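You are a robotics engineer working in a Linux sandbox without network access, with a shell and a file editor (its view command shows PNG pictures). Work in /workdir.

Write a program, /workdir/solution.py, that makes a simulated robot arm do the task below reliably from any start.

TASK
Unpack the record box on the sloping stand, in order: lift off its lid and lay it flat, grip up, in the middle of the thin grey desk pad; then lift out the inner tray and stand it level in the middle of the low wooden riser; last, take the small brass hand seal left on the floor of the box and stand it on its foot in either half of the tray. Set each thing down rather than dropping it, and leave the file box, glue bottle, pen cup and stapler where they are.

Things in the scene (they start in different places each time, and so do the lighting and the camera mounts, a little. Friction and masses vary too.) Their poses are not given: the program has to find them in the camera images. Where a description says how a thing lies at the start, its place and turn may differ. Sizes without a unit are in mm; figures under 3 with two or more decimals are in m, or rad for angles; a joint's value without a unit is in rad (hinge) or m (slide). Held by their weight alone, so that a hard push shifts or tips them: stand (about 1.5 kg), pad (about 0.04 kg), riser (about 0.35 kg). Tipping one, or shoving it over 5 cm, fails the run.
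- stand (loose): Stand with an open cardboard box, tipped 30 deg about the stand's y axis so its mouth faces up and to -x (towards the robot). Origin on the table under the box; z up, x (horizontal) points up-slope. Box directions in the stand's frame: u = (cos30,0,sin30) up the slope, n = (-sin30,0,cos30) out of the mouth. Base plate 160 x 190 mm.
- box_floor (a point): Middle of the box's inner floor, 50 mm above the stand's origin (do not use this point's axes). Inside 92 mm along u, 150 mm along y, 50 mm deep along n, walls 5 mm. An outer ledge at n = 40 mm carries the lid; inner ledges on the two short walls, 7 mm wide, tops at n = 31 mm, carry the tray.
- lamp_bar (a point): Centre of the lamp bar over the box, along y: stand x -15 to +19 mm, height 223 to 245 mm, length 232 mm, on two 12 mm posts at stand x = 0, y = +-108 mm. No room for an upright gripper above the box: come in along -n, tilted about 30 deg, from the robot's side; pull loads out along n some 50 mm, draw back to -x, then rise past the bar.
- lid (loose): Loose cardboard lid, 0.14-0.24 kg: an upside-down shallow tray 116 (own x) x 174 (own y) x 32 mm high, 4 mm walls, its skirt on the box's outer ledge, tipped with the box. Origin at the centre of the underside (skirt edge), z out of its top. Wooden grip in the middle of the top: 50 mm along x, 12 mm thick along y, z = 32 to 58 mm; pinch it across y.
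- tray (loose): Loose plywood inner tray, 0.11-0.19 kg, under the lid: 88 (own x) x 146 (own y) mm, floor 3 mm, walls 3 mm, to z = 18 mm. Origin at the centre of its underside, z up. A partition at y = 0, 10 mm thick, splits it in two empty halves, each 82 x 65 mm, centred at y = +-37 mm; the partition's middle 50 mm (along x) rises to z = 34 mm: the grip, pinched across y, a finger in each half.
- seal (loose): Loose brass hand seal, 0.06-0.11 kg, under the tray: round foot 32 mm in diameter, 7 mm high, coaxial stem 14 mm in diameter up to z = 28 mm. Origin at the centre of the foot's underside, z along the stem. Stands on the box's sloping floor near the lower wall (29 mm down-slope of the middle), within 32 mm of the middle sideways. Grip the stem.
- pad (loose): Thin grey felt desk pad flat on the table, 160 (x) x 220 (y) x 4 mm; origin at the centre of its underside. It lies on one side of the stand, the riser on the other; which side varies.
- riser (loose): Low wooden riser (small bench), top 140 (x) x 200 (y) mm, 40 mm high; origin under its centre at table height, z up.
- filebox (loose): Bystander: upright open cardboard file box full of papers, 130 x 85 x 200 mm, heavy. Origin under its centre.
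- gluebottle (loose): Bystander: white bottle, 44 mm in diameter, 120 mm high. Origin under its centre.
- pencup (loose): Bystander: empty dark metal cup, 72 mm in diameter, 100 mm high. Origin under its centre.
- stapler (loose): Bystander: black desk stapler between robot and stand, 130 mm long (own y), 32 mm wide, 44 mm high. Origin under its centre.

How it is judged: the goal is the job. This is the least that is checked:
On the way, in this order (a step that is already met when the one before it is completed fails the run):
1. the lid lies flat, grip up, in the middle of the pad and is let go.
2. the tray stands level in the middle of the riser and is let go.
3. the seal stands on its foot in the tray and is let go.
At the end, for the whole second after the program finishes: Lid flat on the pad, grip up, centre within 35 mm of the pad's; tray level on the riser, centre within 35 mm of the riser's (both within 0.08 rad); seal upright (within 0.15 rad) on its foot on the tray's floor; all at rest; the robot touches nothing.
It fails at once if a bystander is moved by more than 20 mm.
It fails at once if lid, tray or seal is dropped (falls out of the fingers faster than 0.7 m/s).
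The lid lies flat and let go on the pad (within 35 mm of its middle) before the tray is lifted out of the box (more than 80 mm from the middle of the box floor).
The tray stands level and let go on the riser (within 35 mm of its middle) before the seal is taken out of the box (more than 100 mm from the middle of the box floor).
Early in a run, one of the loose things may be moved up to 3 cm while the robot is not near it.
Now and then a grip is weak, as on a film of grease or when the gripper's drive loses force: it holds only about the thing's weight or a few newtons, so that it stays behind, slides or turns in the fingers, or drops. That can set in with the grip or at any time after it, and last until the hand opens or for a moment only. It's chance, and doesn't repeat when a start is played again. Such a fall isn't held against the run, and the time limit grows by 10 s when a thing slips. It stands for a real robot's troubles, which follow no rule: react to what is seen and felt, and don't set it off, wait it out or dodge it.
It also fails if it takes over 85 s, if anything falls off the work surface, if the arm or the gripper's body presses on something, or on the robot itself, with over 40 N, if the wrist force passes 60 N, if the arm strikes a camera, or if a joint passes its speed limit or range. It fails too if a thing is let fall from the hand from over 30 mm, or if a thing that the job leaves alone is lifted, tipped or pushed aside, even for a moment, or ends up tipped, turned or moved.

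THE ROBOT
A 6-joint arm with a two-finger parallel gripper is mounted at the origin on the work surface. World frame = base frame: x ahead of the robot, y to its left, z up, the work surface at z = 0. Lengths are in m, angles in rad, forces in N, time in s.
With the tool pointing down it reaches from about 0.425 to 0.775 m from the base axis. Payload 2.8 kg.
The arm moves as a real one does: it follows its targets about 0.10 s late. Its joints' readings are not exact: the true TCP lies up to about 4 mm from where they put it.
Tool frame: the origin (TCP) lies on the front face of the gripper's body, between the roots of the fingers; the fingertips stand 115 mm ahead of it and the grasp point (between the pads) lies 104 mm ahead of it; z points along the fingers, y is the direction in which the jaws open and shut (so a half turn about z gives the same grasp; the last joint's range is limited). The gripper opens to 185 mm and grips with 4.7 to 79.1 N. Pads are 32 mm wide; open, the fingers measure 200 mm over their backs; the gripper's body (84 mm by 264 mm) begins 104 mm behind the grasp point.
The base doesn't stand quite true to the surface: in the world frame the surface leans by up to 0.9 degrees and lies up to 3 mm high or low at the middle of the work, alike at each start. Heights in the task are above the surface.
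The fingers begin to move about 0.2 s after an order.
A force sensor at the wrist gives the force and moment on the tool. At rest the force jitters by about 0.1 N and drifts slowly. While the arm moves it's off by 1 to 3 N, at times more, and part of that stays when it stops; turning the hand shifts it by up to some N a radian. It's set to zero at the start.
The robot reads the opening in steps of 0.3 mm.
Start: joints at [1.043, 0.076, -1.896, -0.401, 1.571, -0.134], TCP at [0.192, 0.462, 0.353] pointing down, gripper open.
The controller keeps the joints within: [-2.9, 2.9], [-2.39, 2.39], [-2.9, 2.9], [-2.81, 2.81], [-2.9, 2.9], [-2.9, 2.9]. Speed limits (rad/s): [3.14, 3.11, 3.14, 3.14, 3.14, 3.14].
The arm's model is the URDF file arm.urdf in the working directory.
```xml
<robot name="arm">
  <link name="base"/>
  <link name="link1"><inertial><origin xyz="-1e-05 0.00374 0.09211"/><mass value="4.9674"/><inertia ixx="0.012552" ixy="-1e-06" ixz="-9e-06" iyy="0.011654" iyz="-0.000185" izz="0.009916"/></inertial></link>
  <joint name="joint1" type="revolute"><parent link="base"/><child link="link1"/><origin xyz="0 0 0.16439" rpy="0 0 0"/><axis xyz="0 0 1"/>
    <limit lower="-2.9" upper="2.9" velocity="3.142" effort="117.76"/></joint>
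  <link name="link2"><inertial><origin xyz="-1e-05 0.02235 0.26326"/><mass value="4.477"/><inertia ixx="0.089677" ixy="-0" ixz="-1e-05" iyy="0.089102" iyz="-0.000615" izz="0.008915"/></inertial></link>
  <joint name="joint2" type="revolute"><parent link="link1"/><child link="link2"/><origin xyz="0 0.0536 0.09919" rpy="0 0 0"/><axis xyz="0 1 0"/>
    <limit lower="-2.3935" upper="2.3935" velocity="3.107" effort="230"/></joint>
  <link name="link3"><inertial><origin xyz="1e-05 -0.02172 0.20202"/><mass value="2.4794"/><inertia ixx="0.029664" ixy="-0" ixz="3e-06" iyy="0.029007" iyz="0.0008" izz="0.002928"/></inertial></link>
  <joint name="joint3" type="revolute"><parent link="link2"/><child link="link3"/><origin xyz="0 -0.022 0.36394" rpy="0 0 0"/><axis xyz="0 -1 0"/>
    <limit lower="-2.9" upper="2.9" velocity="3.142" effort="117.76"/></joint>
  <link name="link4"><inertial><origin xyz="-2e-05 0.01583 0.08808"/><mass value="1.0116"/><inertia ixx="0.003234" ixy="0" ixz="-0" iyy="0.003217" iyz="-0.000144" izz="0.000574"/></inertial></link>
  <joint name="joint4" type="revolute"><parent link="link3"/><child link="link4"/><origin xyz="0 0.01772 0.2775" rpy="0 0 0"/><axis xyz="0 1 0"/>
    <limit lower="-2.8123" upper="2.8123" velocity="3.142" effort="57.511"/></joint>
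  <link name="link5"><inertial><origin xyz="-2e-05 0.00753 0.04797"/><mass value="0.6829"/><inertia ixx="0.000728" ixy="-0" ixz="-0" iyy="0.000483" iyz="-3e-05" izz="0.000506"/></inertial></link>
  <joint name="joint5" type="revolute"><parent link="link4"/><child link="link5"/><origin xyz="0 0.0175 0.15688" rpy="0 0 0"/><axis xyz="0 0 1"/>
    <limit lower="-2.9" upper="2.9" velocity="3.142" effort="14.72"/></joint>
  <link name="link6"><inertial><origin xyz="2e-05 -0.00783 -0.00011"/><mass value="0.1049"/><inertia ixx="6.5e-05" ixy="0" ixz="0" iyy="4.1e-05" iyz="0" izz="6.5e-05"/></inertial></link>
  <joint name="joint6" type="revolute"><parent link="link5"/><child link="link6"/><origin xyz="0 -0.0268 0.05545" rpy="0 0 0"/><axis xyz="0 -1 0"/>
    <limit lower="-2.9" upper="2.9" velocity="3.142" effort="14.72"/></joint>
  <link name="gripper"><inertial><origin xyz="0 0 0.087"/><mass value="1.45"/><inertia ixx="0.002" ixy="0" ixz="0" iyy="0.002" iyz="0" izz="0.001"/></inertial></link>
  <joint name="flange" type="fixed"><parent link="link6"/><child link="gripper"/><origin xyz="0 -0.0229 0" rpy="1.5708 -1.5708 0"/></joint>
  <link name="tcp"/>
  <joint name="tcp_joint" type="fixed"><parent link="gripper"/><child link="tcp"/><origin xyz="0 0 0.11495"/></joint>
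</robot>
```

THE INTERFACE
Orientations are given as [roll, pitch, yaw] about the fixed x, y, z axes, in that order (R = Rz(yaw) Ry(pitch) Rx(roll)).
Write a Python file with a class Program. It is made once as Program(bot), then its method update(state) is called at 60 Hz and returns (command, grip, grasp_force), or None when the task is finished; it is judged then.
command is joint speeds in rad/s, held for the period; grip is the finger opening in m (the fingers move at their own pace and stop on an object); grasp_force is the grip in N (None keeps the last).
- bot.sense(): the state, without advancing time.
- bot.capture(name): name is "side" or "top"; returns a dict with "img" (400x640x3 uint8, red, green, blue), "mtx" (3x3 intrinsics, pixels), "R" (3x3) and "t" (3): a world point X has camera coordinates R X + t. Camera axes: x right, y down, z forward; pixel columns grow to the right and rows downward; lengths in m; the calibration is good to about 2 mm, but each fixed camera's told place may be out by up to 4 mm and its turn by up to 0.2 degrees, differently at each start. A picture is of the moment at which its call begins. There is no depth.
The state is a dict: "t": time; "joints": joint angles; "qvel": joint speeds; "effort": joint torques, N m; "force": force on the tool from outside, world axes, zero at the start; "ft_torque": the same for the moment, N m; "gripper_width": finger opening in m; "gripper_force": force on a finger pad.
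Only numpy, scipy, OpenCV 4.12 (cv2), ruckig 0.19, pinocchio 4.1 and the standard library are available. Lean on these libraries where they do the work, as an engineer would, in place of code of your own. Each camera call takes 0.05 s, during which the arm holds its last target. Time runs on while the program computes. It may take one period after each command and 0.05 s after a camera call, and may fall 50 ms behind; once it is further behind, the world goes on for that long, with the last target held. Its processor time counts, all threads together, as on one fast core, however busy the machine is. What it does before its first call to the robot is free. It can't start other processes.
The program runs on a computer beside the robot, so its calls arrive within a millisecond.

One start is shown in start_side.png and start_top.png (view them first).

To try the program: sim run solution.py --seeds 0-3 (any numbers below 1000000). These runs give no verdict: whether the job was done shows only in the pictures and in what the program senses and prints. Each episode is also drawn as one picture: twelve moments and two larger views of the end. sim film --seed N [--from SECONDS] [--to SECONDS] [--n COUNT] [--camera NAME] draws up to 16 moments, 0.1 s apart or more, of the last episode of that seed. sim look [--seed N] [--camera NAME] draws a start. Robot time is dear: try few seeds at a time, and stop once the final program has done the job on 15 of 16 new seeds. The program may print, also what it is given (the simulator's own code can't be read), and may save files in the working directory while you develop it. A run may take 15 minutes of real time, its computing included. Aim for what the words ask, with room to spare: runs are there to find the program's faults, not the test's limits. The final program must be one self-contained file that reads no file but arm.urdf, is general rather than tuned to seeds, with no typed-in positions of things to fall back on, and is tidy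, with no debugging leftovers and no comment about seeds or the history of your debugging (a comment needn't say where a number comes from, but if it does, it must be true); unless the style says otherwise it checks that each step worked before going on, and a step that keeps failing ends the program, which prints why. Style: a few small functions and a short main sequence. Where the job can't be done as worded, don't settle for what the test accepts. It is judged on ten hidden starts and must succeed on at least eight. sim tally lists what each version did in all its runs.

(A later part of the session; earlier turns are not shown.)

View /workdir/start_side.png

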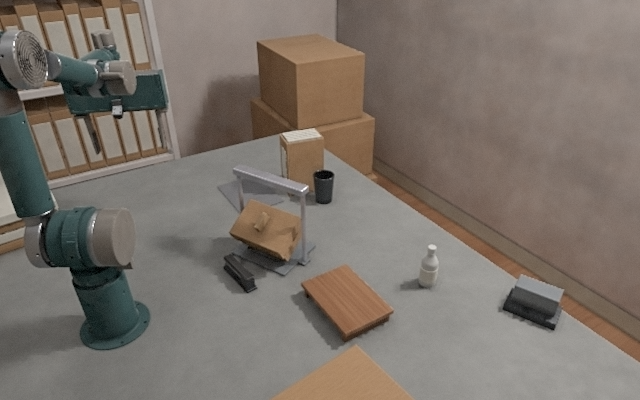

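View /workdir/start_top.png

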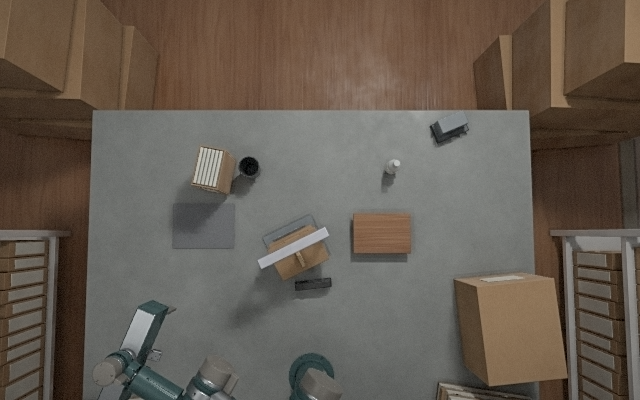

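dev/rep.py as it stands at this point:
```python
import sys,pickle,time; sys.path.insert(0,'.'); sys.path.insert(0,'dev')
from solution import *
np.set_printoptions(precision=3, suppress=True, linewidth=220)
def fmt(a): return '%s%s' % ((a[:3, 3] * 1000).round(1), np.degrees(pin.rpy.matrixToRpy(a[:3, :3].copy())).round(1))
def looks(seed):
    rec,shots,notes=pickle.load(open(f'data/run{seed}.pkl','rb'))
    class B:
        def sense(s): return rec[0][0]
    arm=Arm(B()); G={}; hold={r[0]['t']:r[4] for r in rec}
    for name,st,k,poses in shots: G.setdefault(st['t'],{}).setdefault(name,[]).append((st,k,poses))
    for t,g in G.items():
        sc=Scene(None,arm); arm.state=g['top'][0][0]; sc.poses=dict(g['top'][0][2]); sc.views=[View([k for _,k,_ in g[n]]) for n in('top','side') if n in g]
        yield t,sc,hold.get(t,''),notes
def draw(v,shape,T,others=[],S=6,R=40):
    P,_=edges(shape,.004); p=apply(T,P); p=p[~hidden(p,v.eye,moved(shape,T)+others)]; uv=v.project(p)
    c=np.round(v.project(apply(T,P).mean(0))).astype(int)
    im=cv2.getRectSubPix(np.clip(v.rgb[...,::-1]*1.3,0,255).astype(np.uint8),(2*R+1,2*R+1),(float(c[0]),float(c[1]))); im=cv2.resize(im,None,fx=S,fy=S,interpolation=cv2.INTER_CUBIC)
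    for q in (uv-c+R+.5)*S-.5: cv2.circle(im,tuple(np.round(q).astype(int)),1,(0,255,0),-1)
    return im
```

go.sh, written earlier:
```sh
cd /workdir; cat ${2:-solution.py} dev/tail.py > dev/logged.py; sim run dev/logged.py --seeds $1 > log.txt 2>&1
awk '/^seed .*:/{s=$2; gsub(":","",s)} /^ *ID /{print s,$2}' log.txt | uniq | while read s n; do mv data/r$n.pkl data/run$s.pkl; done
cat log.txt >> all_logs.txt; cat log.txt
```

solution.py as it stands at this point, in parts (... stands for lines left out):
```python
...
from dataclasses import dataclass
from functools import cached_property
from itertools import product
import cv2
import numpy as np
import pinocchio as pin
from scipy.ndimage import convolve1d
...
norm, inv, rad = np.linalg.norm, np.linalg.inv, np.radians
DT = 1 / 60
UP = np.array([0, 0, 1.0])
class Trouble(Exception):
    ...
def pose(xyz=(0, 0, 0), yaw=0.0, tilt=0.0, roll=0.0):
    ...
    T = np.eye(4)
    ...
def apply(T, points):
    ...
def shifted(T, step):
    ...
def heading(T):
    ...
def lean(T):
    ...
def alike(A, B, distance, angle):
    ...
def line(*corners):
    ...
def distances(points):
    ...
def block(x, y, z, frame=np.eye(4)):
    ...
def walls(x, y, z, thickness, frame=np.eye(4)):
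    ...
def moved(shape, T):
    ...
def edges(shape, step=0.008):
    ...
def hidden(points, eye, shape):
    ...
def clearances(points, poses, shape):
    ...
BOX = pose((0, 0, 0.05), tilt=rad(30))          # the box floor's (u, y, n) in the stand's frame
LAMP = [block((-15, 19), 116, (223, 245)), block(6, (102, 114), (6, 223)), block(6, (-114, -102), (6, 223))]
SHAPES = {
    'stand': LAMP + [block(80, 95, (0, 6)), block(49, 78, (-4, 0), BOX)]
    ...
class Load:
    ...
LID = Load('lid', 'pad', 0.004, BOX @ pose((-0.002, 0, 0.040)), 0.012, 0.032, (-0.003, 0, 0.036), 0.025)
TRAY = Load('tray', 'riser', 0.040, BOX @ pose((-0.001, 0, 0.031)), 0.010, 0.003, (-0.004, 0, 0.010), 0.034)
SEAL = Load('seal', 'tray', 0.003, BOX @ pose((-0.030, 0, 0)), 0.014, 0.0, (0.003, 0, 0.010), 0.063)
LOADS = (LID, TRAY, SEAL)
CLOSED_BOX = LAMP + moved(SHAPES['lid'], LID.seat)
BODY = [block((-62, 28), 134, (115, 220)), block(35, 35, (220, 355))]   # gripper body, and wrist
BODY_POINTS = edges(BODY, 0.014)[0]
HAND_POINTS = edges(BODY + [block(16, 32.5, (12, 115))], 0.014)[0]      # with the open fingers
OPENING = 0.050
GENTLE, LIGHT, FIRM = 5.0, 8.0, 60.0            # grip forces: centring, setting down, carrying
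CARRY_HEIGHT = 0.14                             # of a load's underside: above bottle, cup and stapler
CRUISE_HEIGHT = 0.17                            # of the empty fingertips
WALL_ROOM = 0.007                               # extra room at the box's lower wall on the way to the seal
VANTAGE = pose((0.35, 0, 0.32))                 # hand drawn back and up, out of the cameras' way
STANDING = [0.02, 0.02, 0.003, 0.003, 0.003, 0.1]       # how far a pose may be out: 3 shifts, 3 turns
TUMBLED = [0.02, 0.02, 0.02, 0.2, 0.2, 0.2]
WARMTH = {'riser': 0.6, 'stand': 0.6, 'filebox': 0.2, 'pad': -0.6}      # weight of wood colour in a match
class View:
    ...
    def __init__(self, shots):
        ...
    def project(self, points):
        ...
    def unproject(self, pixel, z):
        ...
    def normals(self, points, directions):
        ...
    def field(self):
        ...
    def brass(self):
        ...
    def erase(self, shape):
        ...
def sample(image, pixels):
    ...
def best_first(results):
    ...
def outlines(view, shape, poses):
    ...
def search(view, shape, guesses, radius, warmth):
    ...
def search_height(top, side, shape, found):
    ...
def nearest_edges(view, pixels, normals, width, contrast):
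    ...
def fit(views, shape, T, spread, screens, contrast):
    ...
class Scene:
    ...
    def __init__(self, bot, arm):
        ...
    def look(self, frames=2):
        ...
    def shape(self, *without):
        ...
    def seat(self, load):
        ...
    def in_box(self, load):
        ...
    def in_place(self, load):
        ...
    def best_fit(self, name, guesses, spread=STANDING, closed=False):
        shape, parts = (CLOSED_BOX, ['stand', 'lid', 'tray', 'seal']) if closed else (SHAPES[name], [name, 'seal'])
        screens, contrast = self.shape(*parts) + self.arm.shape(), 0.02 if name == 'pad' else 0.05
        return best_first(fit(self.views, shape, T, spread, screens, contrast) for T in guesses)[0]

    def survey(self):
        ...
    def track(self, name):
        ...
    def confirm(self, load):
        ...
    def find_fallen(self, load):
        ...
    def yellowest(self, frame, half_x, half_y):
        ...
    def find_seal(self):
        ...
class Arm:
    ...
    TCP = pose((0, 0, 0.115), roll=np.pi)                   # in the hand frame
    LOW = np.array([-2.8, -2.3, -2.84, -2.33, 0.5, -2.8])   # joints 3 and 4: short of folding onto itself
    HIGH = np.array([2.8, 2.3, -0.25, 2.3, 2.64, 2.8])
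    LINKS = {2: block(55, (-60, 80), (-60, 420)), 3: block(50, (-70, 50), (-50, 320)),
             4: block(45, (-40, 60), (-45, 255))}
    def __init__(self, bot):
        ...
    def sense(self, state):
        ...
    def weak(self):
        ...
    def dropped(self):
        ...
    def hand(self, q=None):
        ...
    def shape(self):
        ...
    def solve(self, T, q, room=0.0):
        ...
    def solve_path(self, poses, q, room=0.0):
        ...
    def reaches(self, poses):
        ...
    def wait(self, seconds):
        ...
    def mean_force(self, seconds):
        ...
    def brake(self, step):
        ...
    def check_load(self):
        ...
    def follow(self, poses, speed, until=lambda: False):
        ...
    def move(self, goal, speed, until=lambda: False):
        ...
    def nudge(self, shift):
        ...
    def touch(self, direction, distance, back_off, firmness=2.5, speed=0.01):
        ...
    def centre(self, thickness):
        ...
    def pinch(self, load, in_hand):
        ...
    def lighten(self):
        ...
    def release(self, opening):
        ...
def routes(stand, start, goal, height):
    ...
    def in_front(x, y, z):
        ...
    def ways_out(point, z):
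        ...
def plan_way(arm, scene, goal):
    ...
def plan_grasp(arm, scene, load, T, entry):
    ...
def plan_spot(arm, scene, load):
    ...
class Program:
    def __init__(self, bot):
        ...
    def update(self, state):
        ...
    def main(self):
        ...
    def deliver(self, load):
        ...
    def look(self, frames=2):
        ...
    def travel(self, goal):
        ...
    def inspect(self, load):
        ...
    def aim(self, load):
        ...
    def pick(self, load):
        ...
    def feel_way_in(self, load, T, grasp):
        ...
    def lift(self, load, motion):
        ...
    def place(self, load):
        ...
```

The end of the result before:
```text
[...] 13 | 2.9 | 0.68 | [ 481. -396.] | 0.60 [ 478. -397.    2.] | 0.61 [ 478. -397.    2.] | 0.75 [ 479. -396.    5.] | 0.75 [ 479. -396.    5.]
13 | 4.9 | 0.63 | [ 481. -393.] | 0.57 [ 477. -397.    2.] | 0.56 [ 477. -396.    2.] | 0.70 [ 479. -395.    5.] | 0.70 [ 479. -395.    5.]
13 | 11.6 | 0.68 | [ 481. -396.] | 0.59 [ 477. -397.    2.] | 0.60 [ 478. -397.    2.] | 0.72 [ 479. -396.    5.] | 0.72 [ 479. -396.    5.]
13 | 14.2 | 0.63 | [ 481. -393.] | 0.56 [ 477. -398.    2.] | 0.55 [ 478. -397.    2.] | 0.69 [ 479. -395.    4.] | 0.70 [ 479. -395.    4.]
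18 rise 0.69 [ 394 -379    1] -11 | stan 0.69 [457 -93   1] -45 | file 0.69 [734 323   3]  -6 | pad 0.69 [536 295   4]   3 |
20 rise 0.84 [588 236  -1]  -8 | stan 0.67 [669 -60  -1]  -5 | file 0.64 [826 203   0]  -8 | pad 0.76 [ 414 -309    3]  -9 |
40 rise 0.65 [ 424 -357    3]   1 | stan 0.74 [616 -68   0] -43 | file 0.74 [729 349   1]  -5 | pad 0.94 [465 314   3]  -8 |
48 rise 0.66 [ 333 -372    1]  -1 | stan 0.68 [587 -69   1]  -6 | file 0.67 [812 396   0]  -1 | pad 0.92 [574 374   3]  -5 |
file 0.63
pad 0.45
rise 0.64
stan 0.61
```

```bash
cd /workdir; python3 - <<'E'
s=open('solution.py').read()
s=s.replace("""        screens, contrast = self.shape(*parts) + self.arm.shape(), 0.02 if name == 'pad' else 0.05
        return best_first(fit(self.views, shape, T, spread, screens, contrast) for T in guesses)[0]
""","""        views, contrast = (self.views[:1], 0.02) if name == 'pad' else (self.views, 0.05)   # faint from the side
        screens = self.shape(*parts) + self.arm.shape()
        return best_first(fit(views, shape, T, spread, screens, contrast) for T in guesses)[0]
""")
open('solution.py','w').write(s)
E
time sh dev/go.sh 11,16,18,22,24,32,38,47 | grep -v -E " fit |yellow|drawn|inplace|touch"
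```

```text
seed 11: ran (49.34 s, 2.23 s of it while the program computed)
  peaks (forces smoothed over 0.04 s; joint_speed as a share of its limit): {'wrist_N': 9.41, 'joint_speed': 0.48}
  printed:
      3.1 NUDGED pad [359.2 382.9   4.8][0.1 0.  1.2]
      3.1 grasp [-3.  0. 36.][ 0. 10.  0.] [-2.  0. 61.][ 0. 10.  0.]
      9.8 spot [359.2 382.9   8.8][ 0.  -0.   1.2]
     17.5 NUDGED pad [357.2 388.4   4.8][0.1 0.  1.7]
     18.0 grasp [-4.  0. 10.][ 0. 10.  0.] [-3.  0. 44.][ 0. 10.  0.]
     24.3 spot [ 407.1 -277.6   41.6][ 0.   0.  -0.3]
     32.8 grasp [ 3.  0. 10.][ 0. 14.  0.] [ 4.  0. 73.][ 0. 23.  0.]
     40.4 spot [ 407.3 -240.1   45.1][ 0.   0.  -0.3]
    Done: the lid is on the pad, the tray on the riser and the seal in the tray.
    ID 321537
seed 16: ran (55.44 s, 3.04 s of it while the program computed)
  peaks (forces smoothed over 0.04 s; joint_speed as a share of its limit): {'wrist_N': 8.68, 'joint_speed': 0.48}
  printed:
      3.3 grasp [-3.  0. 36.][ 0. 10.  0.] [-2.  0. 61.][ 0. 10.  0.]
      9.4 NUDGED pad [ 533.7 -339.4    1.9][-0.  -0.  -5.1]
      9.7 spot [ 533.7 -339.4    5.9][ 0.   0.  -5.1]
     17.9 grasp [-4.  0. 10.][ 0. 10.  0.] [-3.  0. 44.][ 0. 10.  0.]
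     24.1 spot [476.1 374.2  42.3][  0.    0.  -12.4]
     36.7 grasp [ 3.  0. 10.][ 0. 14.  0.] [ 4.  0. 73.][ 0. 14.  0.]
     44.7 spot [484.2 410.8  48.3][  0.    0.  -12.4]
    Done: the lid is on the pad, the tray on the riser and the seal in the tray.
    ID 782203
seed 18: ran (55.37 s, 2.75 s of it while the program computed)
  peaks (forces smoothed over 0.04 s; joint_speed as a share of its limit): {'wrist_N': 9.66, 'joint_speed': 0.48}
  printed:
      3.3 grasp [-3.  0. 36.][0. 8. 0.] [-2.  0. 61.][0. 8. 0.]
     10.2 spot [536.9 295.1   6.2][ 0.  -0.   2.8]
     17.9 NUDGED pad [543.9 294.8   2.2][ 0.  -0.   2.7]
     18.4 NUDGED riser [ 409.7 -380.     0.9][ -0.   -0.  -11.2]
     18.4 grasp [-4.  0. 10.][0. 8. 0.] [-3.  0. 44.][0. 8. 0.]
     25.1 spot [ 409.7 -379.9   40.9][  0.    0.  -11.2]
     35.4 grasp [ 3.  0. 10.][ 0. 10.  0.] [ 4.  0. 73.][ 0. 10.  0.]
     44.0 spot [ 417.  -343.2   44.6][  0.    0.  -11.2]
    Done: the lid is on the pad, the tray on the riser and the seal in the tray.
    ID 070976
seed 22: ran (55.54 s, 3.19 s of it while the program computed)
  peaks (forces smoothed over 0.04 s; joint_speed as a share of its limit): {'wrist_N': 9.99, 'joint_speed': 0.48}
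  printed:
      3.3 grasp [-3.  0. 36.][0. 8. 0.] [-2.  0. 61.][0. 8. 0.]
      9.5 NUDGED pad [ 548.  -218.4    4.9][-0.  -0.   9.5]
      9.7 spot [ 548.  -218.4    8.9][   0.     0.  -135.5]
     21.1 grasp [-4.  0. 10.][0. 8. 0.] [-3.  0. 44.][0. 8. 0.]
     27.5 spot [538.  423.8  40.7][ 0.  -0.   0.1]
     36.6 grasp [ 3.  0. 10.][ 0. 10.  0.] [ 4.  0. 73.][ 0. 10.  0.]
     44.8 spot [538.1 386.3  48. ][ 0.  -0.   0.1]
    Done: the lid is on the pad, the tray on the riser and the seal in the tray.
    ID 872620
seed 24: ran (51.6 s, 2.42 s of it while the program computed)
  peaks (forces smoothed over 0.04 s; joint_speed as a share of its limit): {'wrist_N': 8.48, 'joint_speed': 0.49}
  printed:
      3.2 grasp [-3.  0. 36.][0. 5. 0.] [-2.  0. 61.][0. 5. 0.]
      9.5 NUDGED pad [ 562.3 -364.8   -3.9][ 0.   0.  -7.4]
      9.7 spot [ 562.3 -364.8    0.1][ 0.   0.  -7.4]
     19.1 grasp [-4.  0. 10.][0. 5. 0.] [-3.  0. 44.][0. 5. 0.]
     25.5 spot [472.8 402.7  38.8][ 0.   0.  -2.7]
     33.6 grasp [ 3.  0. 10.][ 0. 10.  0.] [ 4.  0. 73.][ 0. 10.  0.]
     41.7 spot [471.  365.2  47.8][ 0.   0.  -2.7]
    Done: the lid is on the pad, the tray on the riser and the seal in the tray.
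    ID 058726
seed 32: ran (55.29 s, 2.94 s of it while the program computed)
  peaks (forces smoothed over 0.04 s; joint_speed as a share of its limit): {'wrist_N': 8.56, 'joint_speed': 0.48}
  printed:
      3.2 NUDGED pad [517.9 364.6   2.4][ 0.   0.  -6.2]
      3.2 grasp [-3.  0. 36.][0. 5. 0.] [-2.  0. 61.][0. 5. 0.]
      9.9 spot [517.9 364.6   6.4][ 0.  -0.  28.8]
     20.5 grasp [-4.  0. 10.][0. 8. 0.] [-3.  0. 44.][0. 8. 0.]
     26.8 spot [ 572.5 -310.6   39.6][ 0.   0.  -1.5]
     35.5 grasp [ 3.  0. 10.][ 0. 10.  0.] [ 4.  0. 73.][ 0. 10.  0.]
    The grip on the seal is weak: gripping again.
     45.1 spot [ 573.4 -273.1   43.8][ 0.   0.  -1.5]
    Done: the lid is on the pad, the tray on the riser and the seal in the tray.
    ID 931781
seed 38: ran (55.11 s, 3.09 s of it while the program computed)
  peaks (forces smoothed over 0.04 s; joint_speed as a share of its limit): {'wrist_N': 9.97, 'joint_speed': 0.48}
  printed:
      3.2 grasp [-3.  0. 36.][0. 5. 0.] [-2.  0. 61.][0. 5. 0.]
      9.7 NUDGED pad [405.1 244.8   3.1][0. 0. 7.]
      9.9 spot [405.1 244.8   7.1][ 0. -0.  7.]
     17.9 grasp [-4.  0. 10.][0. 8. 0.] [-3.  0. 44.][0. 8. 0.]
     24.1 spot [ 487.8 -371.4   40.2][  0.    0.  -27.1]
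     35.2 grasp [ 3.  0. 10.][ 0. 10.  0.] [ 4.  0. 73.][ 0. 10.  0.]
     43.7 spot [ 504.9 -338.    44.2][  0.    0.  -27.1]
    Done: the lid is on the pad, the tray on the riser and the seal in the tray.
    ID 695128
seed 47: ran (50.38 s, 2.37 s of it while the program computed)
  peaks (forces smoothed over 0.04 s; joint_speed as a share of its limit): {'wrist_N': 8.4, 'joint_speed': 0.48}
  printed:
      3.3 grasp [-3.  0. 36.][0. 5. 0.] [-2.  0. 61.][0. 5. 0.]
      9.6 spot [445.6 390.7   9. ][ 0.  0. -7.]
     18.3 NUDGED riser [ 466.  -307.5   -1.3][ 0.1  0.  -8.8]
     18.3 grasp [-4.  0. 10.][0. 5. 0.] [-3.  0. 44.][0. 5. 0.]
     24.5 spot [ 466.  -307.6   38.7][ 0.   0.  -8.8]
     31.6 NUDGED filebox [746.4 401.7  -0.1][0.1 0.1 7.6]
     32.1 grasp [ 3.  0. 10.][0. 5. 0.] [ 4.  0. 73.][0. 5. 0.]
     40.6 spot [ 460.3 -344.6   45.1][ 0.   0.  -8.8]
    Done: the lid is on the pad, the tray on the riser and the seal in the tray.
    ID 528283
8 run

real	2m42.082s
user	0m0.069s
sys	0m0.062s
```

View /workdir/pics/z.png

```bash
cd /workdir; grep -E "touch" log.txt | awk '{printf "%s  ", $0; if (NR%7==0) print ""}' | sed -E 's/ +/ /g; s/touch \[[^]]*\]//g' ; grep -E "fit (lid|tray)|inplace|yellow" log.txt | awk '/yellow/{if($3>0.33)print; next}{print}' | head -90
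cat > dev/ends.py <<'E'
from rep import *
rows=[]
for seed in sys.argv[1:]:
    t,sc,_,_=list(looks(seed))[-1]
    def crop(v,c,R): return cv2.resize(cv2.getRectSubPix(np.clip(v.rgb[...,::-1]*1.25,0,255).astype(np.uint8),(2*R+1,2*R+1),tuple(map(float,v.project(c)))),(230,230),interpolation=cv2.INTER_CUBIC)
    p,r=sc.poses['pad'][:3,3],sc.poses['riser'][:3,3]+[0,0,.045]; a,b=sc.views
    rows.append(cv2.putText(np.hstack([crop(a,p,42),crop(b,p,55),crop(a,r,38),crop(b,r,45 if r[1]<0 else 28)]),seed,(4,18),0,.6,(0,255,255),2))
if len(rows)%2: rows.append(rows[0]*0)
cv2.imwrite('pics/ends.png',np.vstack([np.hstack(rows[i:i+2]) for i in range(0,len(rows),2)]))
E
python3 dev/ends.py 11 16 18 22 24 32 38 47
```

View /workdir/pics/ends.png

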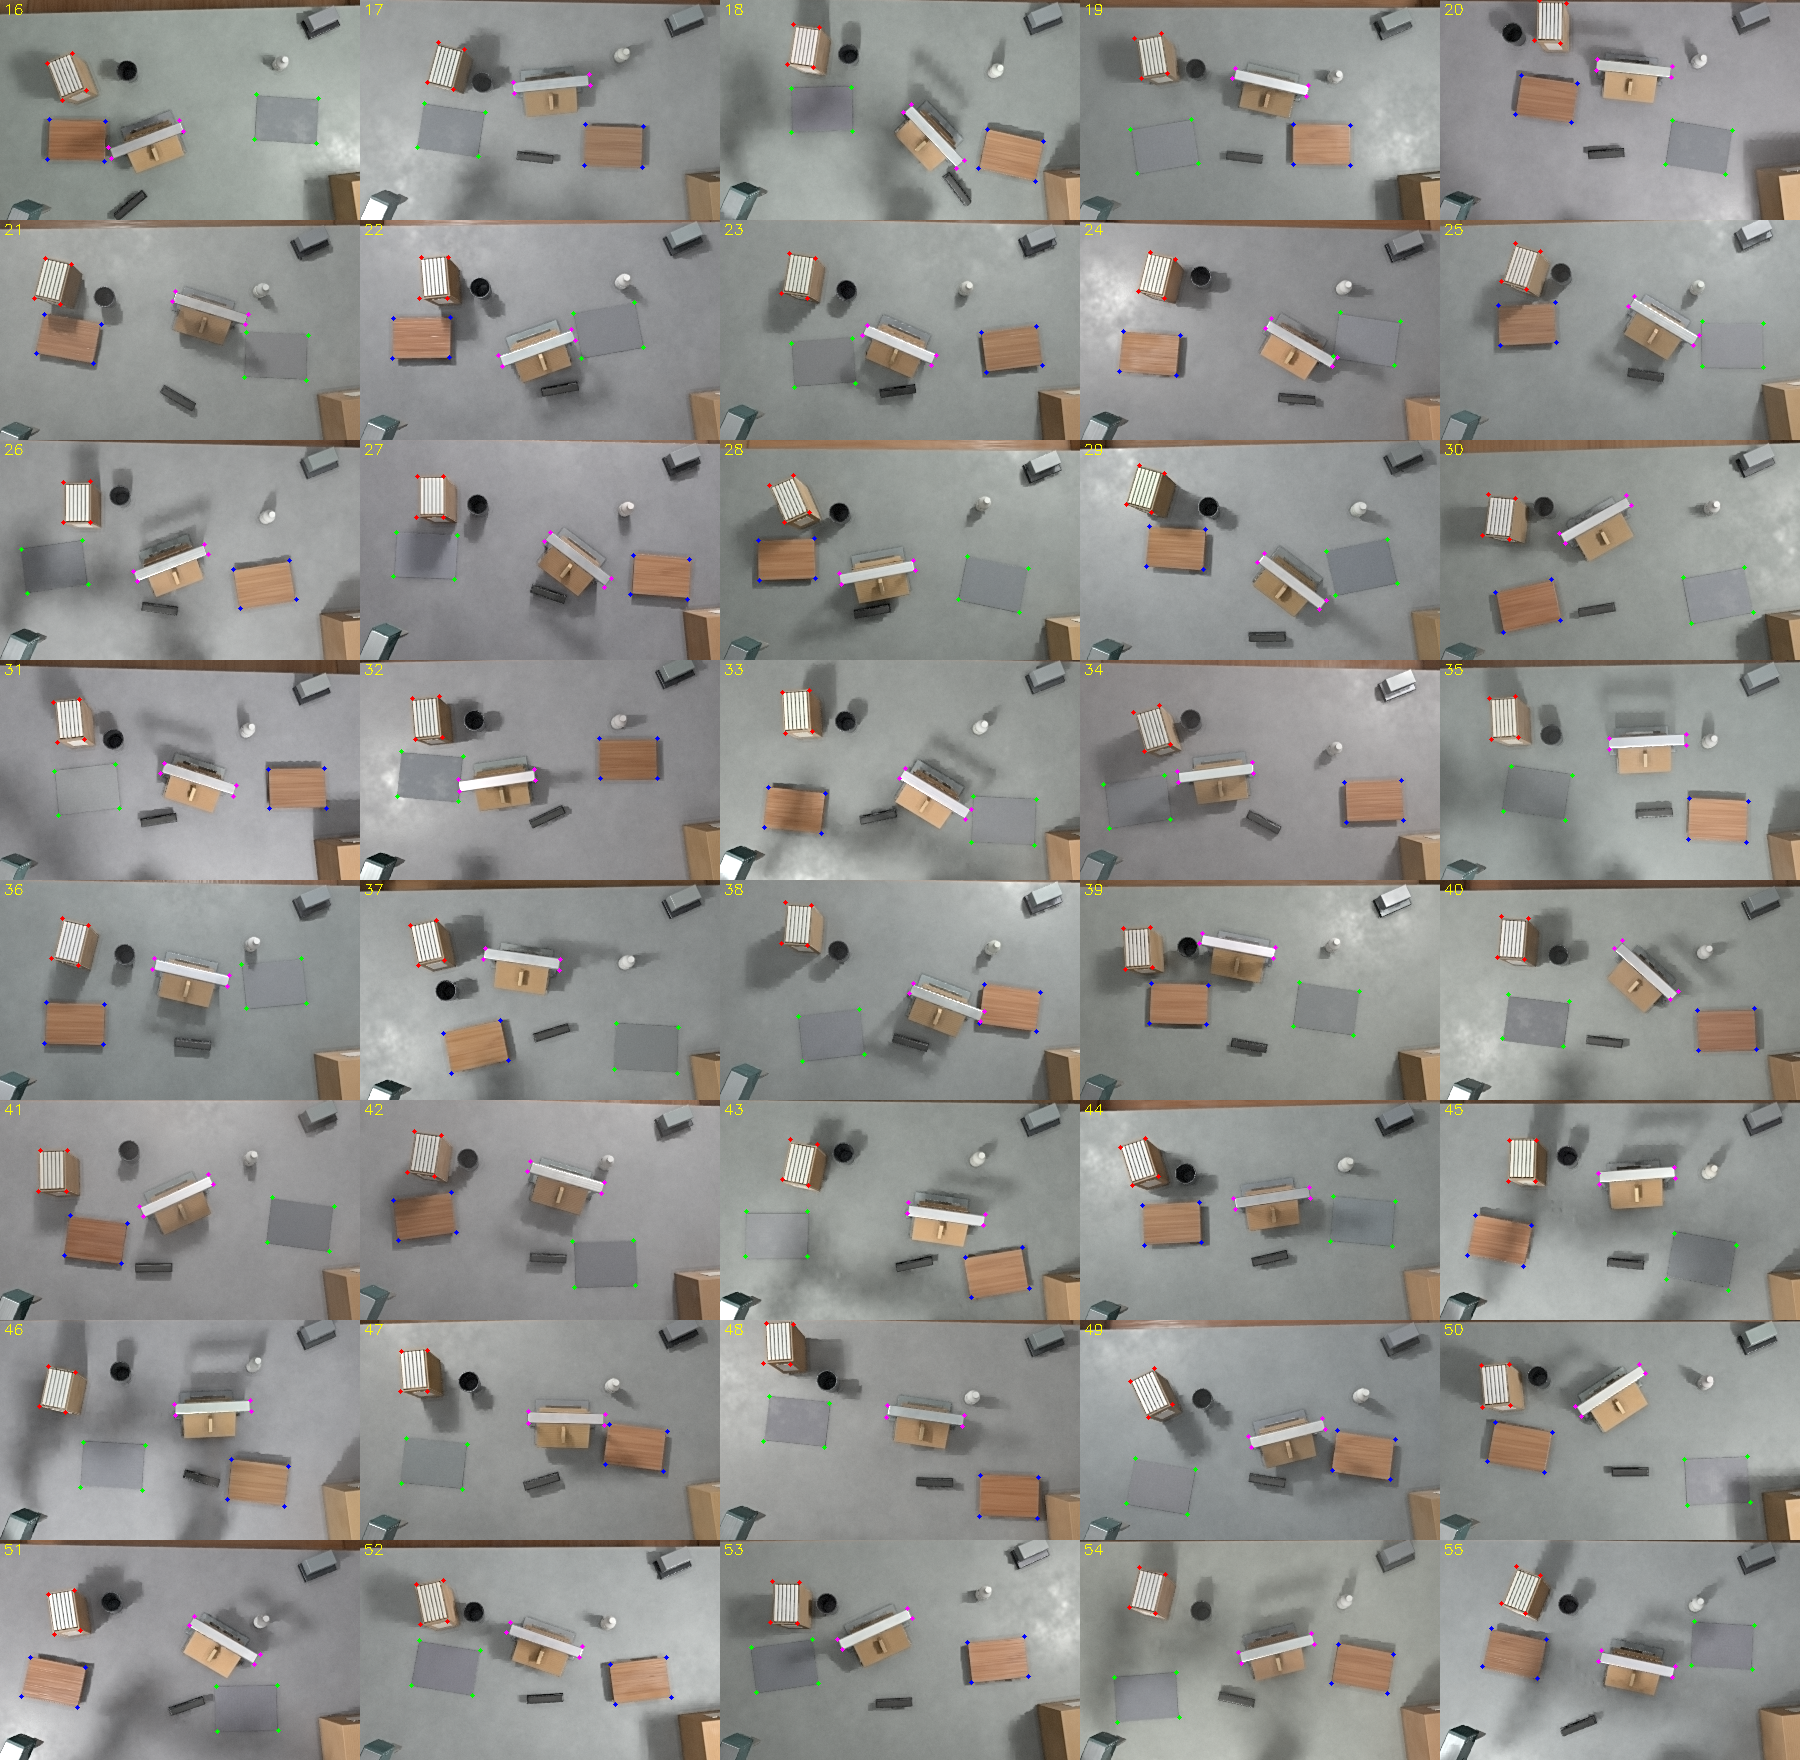

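```text
 7.9  13.257 [0. 0. 0.] 14.9  12.344 [-0.503 0.15 0.887] 22.3  8.825 [-0.503 0.15 0.887] 29.9  11.773 [-0.439 0.067 0.768] 37.0  7.117 [-0.439 0.067 0.768] 38.6  10.286 [-0.552 0.074 0.964] 45.3  8.857 [-0.536 0.347 0.964] 
 7.8  10.230 [0. 0. 0.] 14.8  6.805 [-1.816 -0.665 3.355] 22.1  8.557 [-1.816 -0.665 3.355] 33.0  9.228 [-1.705 -0.766 3.231] 41.2  8.780 [-1.705 -0.766 3.231] 42.8  10.303 [-1.703 -0.766 3.228] 50.8  12.460 [-1.674 -0.849 3.228] 
 8.4  13.480 [0. 0. 0.] 15.4  10.826 [-0.053 0.591 0.793] 23.1  9.103 [-0.053 0.591 0.793] 32.1  11.610 [0.309 0.778 0.577] 40.4  8.969 [0.309 0.778 0.577] 42.1  11.536 [0.283 0.804 0.642] 50.7  12.444 [0.514 1.035 0.642] 
 7.8  11.036 [0. 0. 0.] 16.6  15.438 [-1.158 -1.163 2.561] 25.5  8.776 [-1.158 -1.163 2.561] 33.3  8.210 [-0.963 -1.561 2.468] 41.3  8.929 [-0.963 -1.561 2.468] 42.9  10.377 [-0.902 -1.54 2.355] 50.7  8.820 [-0.849 -1.69 2.355] 
 7.8  9.970 [0. 0. 0.] 15.7  7.946 [-1.712 0.758 3.268] 23.5  8.923 [-1.712 0.758 3.268] 30.5  5.738 [-1.62 0.822 3.182] 38.3  8.721 [-1.62 0.822 3.182] 39.8  9.588 [-1.636 0.831 3.214] 47.3  11.992 [-1.356 1.339 3.215] 
 8.0  10.540 [0. 0. 0.] 16.8  9.671 [-1.461 -0.942 2.704] 24.8  8.881 [-1.461 -0.942 2.704] 32.4  11.303 [-1.218 -1.152 2.327] 40.1  8.338 [-1.218 -1.152 2.327] 41.9  12.012 [-1.407 -1.175 2.656] 51.1  12.252 [-1.424 -1.023 2.657] 
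 8.0  12.004 [0. 0. 0.] 15.1  10.018 [-0.77 0.433 1.533] 22.1  7.607 [-0.77 0.433 1.533] 31.5  11.180 [-1.056 0.699 2.166] 39.8  8.727 [-1.056 0.699 2.166] 41.8  13.810 [-0.988 0.674 2.038] 50.5  12.652 [-0.983 0.687 2.038] 
 7.7  9.734 [0. 0. 0.] 15.2  11.416 [-1.644 0.333 2.924] 22.5  7.500 [-1.644 0.333 2.924] 29.1  8.886 [-2.055 0.363 3.649] 36.8  8.209 [-2.055 0.363 3.649] 38.7  12.533 [-2.115 0.367 3.755] 46.1  12.656 [-2.113 0.399 3.755] 
     17.5 fit lid S 0.790 [357.9 383.7  10.3][-0.   0.   1.4]
     17.5 inplace lid [ 1.9 -5.6  4. ][-0.1 -0.  -0.5]
     32.3 fit tray S 0.664 [ 406.6 -279.2   42.6][ 0.  -0.  -0.6]
     32.3 inplace tray [ 0.  -0.  40.5][0. 0. 0.]
     32.8 yellow 0.509 [431.6 108.7  36.1][  0.  -30.   -3.3]
     47.6 yellow 0.557 [ 404.3 -239.6   45.1][ 0.   0.  -0.3]
     47.6 yellow 0.565 [ 403.3 -239.6   41.6][-0.  -0.  -0.3]
     47.6 inplace seal [-3. 38.  3.][0. 0. 0.]
     17.4 fit lid S 0.851 [ 534.3 -344.6   10.1][-0.  -0.  -5.4]
     17.4 inplace lid [ 0.  -0.   9.7][0. 0. 0.]
     36.2 fit tray S 0.680 [474.9 366.6  46.6][  0.1  -0.  -12.9]
     36.2 inplace tray [ 0.  0. 43.][ -0.   0. -10.]
     36.7 yellow 0.890 [446.7 117.2  35.1][  0.1 -30.   19.3]
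     53.7 yellow 0.456 [482.7 399.4  48.3][  0.    0.  -12.4]
     53.7 yellow 0.454 [483.2 399.9  42.3][ 0.  -0.  -2.4]
     53.7 inplace seal [ 1. 26.  3.][0. 0. 0.]
     17.9 fit lid S 0.819 [539.9 295.3   8.9][ 0.  -0.   2.5]
     17.9 inplace lid [-7.   0.6  5.6][-0.   0.   0.1]
     34.9 fit tray S 0.563 [ 409.5 -378.3   43. ][ -0.    0.  -10.9]
     34.9 inplace tray [ 0.  -0.  40.8][0. 0. 0.]
     35.4 yellow 0.932 [457.7 -61.1  37.7][  0.  -29.9 -45. ]
     53.6 yellow 0.781 [ 414.9 -338.2   44.6][  0.    0.  -11.2]
     53.6 yellow 0.789 [ 415.9 -338.4   40.8][ -0.   -0.  -11.2]
     53.6 inplace seal [-3. 42.  3.][0. 0. 0.]
     20.6 fit lid S 0.822 [ 541.6 -222.7    5.8][  -0.    -0.  -135.9]
     20.6 inplace lid [-0.   0.   0.7][  -0.    0. -145.]
     36.2 fit tray S 0.675 [536.8 419.5  44.5][ 0.  -0.  -0.6]
     36.2 inplace tray [-0.   0.  44.3][-0. -0.  0.]
     36.6 yellow 0.712 [475.9   0.5  35.5][  0.1 -30.   19.2]
     36.6 yellow 0.342 [575.9 485.8  40.7][0.  0.  0.1]
     53.7 yellow 0.672 [535.1 379.8  48. ][ 0.  -0.   0.1]
     53.7 yellow 0.634 [536.1 381.8  40.7][0.  0.  0.1]
     53.7 inplace seal [ -3. -44.   3.][ 0. -0.  0.]
     18.6 fit lid S 0.870 [ 562.3 -366.7    2.7][ 0.  -0.  -7.6]
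     18.6 inplace lid [-0.   0.   8.6][-0. -0.  0.]
     33.1 fit tray S 0.662 [470.9 398.7  43.3][-0.   0.  -3.2]
     33.1 inplace tray [-0.  0. 46.][-0. -0.  0.]
     33.6 yellow 0.617 [ 480.2 -118.2   32.3][  0.1 -29.7 -28.9]
     49.9 yellow 0.691 [467.8 360.9  47.8][ 0.   0.  -2.7]
     49.9 yellow 0.760 [469.1 366.8  38.8][ 0.   0.  -2.7]
     49.9 inplace seal [ -3. -42.   3.][0. 0. 0.]
     20.0 fit lid S 0.744 [520.3 369.1   8.9][ 0.  -0.  28.6]
     20.0 inplace lid [-0.   0.   6.6][-0.  0. 35.]
     35.0 fit tray S 0.695 [ 569.2 -309.9   41.2][ 0.  -0.  -1.2]
     35.0 inplace tray [ 0.  -0.  41.1][0. 0. 0.]
     35.5 yellow 0.784 [477.9 153.6  35.7][  0.1 -30.    6.6]
     53.6 yellow 0.574 [ 570.5 -270.6   43.8][ 0.   0.  -1.5]
     53.6 yellow 0.594 [ 573.5 -268.7   39.6][-0.  -0.  -1.5]
     53.6 inplace seal [-3. 40.  3.][0. 0. 0.]
     17.5 fit lid S 0.866 [405.4 244.9  10. ][0.  0.  6.5]
     17.5 inplace lid [-0.   0.   6.2][-0. -0.  0.]
     34.7 fit tray S 0.683 [ 483.4 -368.2   41.5][ -0.   -0.  -27.4]
     34.7 inplace tray [-0.   0.  41.1][ -0.  -0. -20.]
     35.2 yellow 0.506 [ 477.5 -106.9   35.9][  0.1 -29.6 -20.1]
     35.2 yellow 0.362 [ 545.8 -326.1   40.2][ 0.   0.  -7.1]
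     53.4 yellow 0.655 [ 503.3 -334.4   44.2][  0.    0.  -27.1]
     53.4 yellow 0.659 [ 504.6 -333.1   40.2][ 0.   0.  -7.1]
     53.4 inplace seal [-3. 40.  3.][ 0. -0.  0.]
     17.8 fit lid S 0.857 [446.6 392.9   9.2][ 0.   0.  -7.5]
     17.8 inplace lid [-0.  0.  5.][-0.1 -0.   0. ]
     31.6 fit tray S 0.652 [ 465.5 -307.3   40.6][-0.   0.  -8.2]
     31.6 inplace tray [-0.   0.  43.4][-0.1 -0.   0. ]
     32.1 yellow 0.478 [549.8 -54.1  33.9][  0.  -29.6  -3.5]
     48.6 yellow 0.785 [ 455.  -346.3   45.1][ 0.   0.  -8.8]
     48.6 yellow 0.854 [ 456.6 -342.5   38.6][ 0.1  0.  -8.8]
     48.6 inplace seal [ -5. -40.   3.][ 0. -0.  0.]
```

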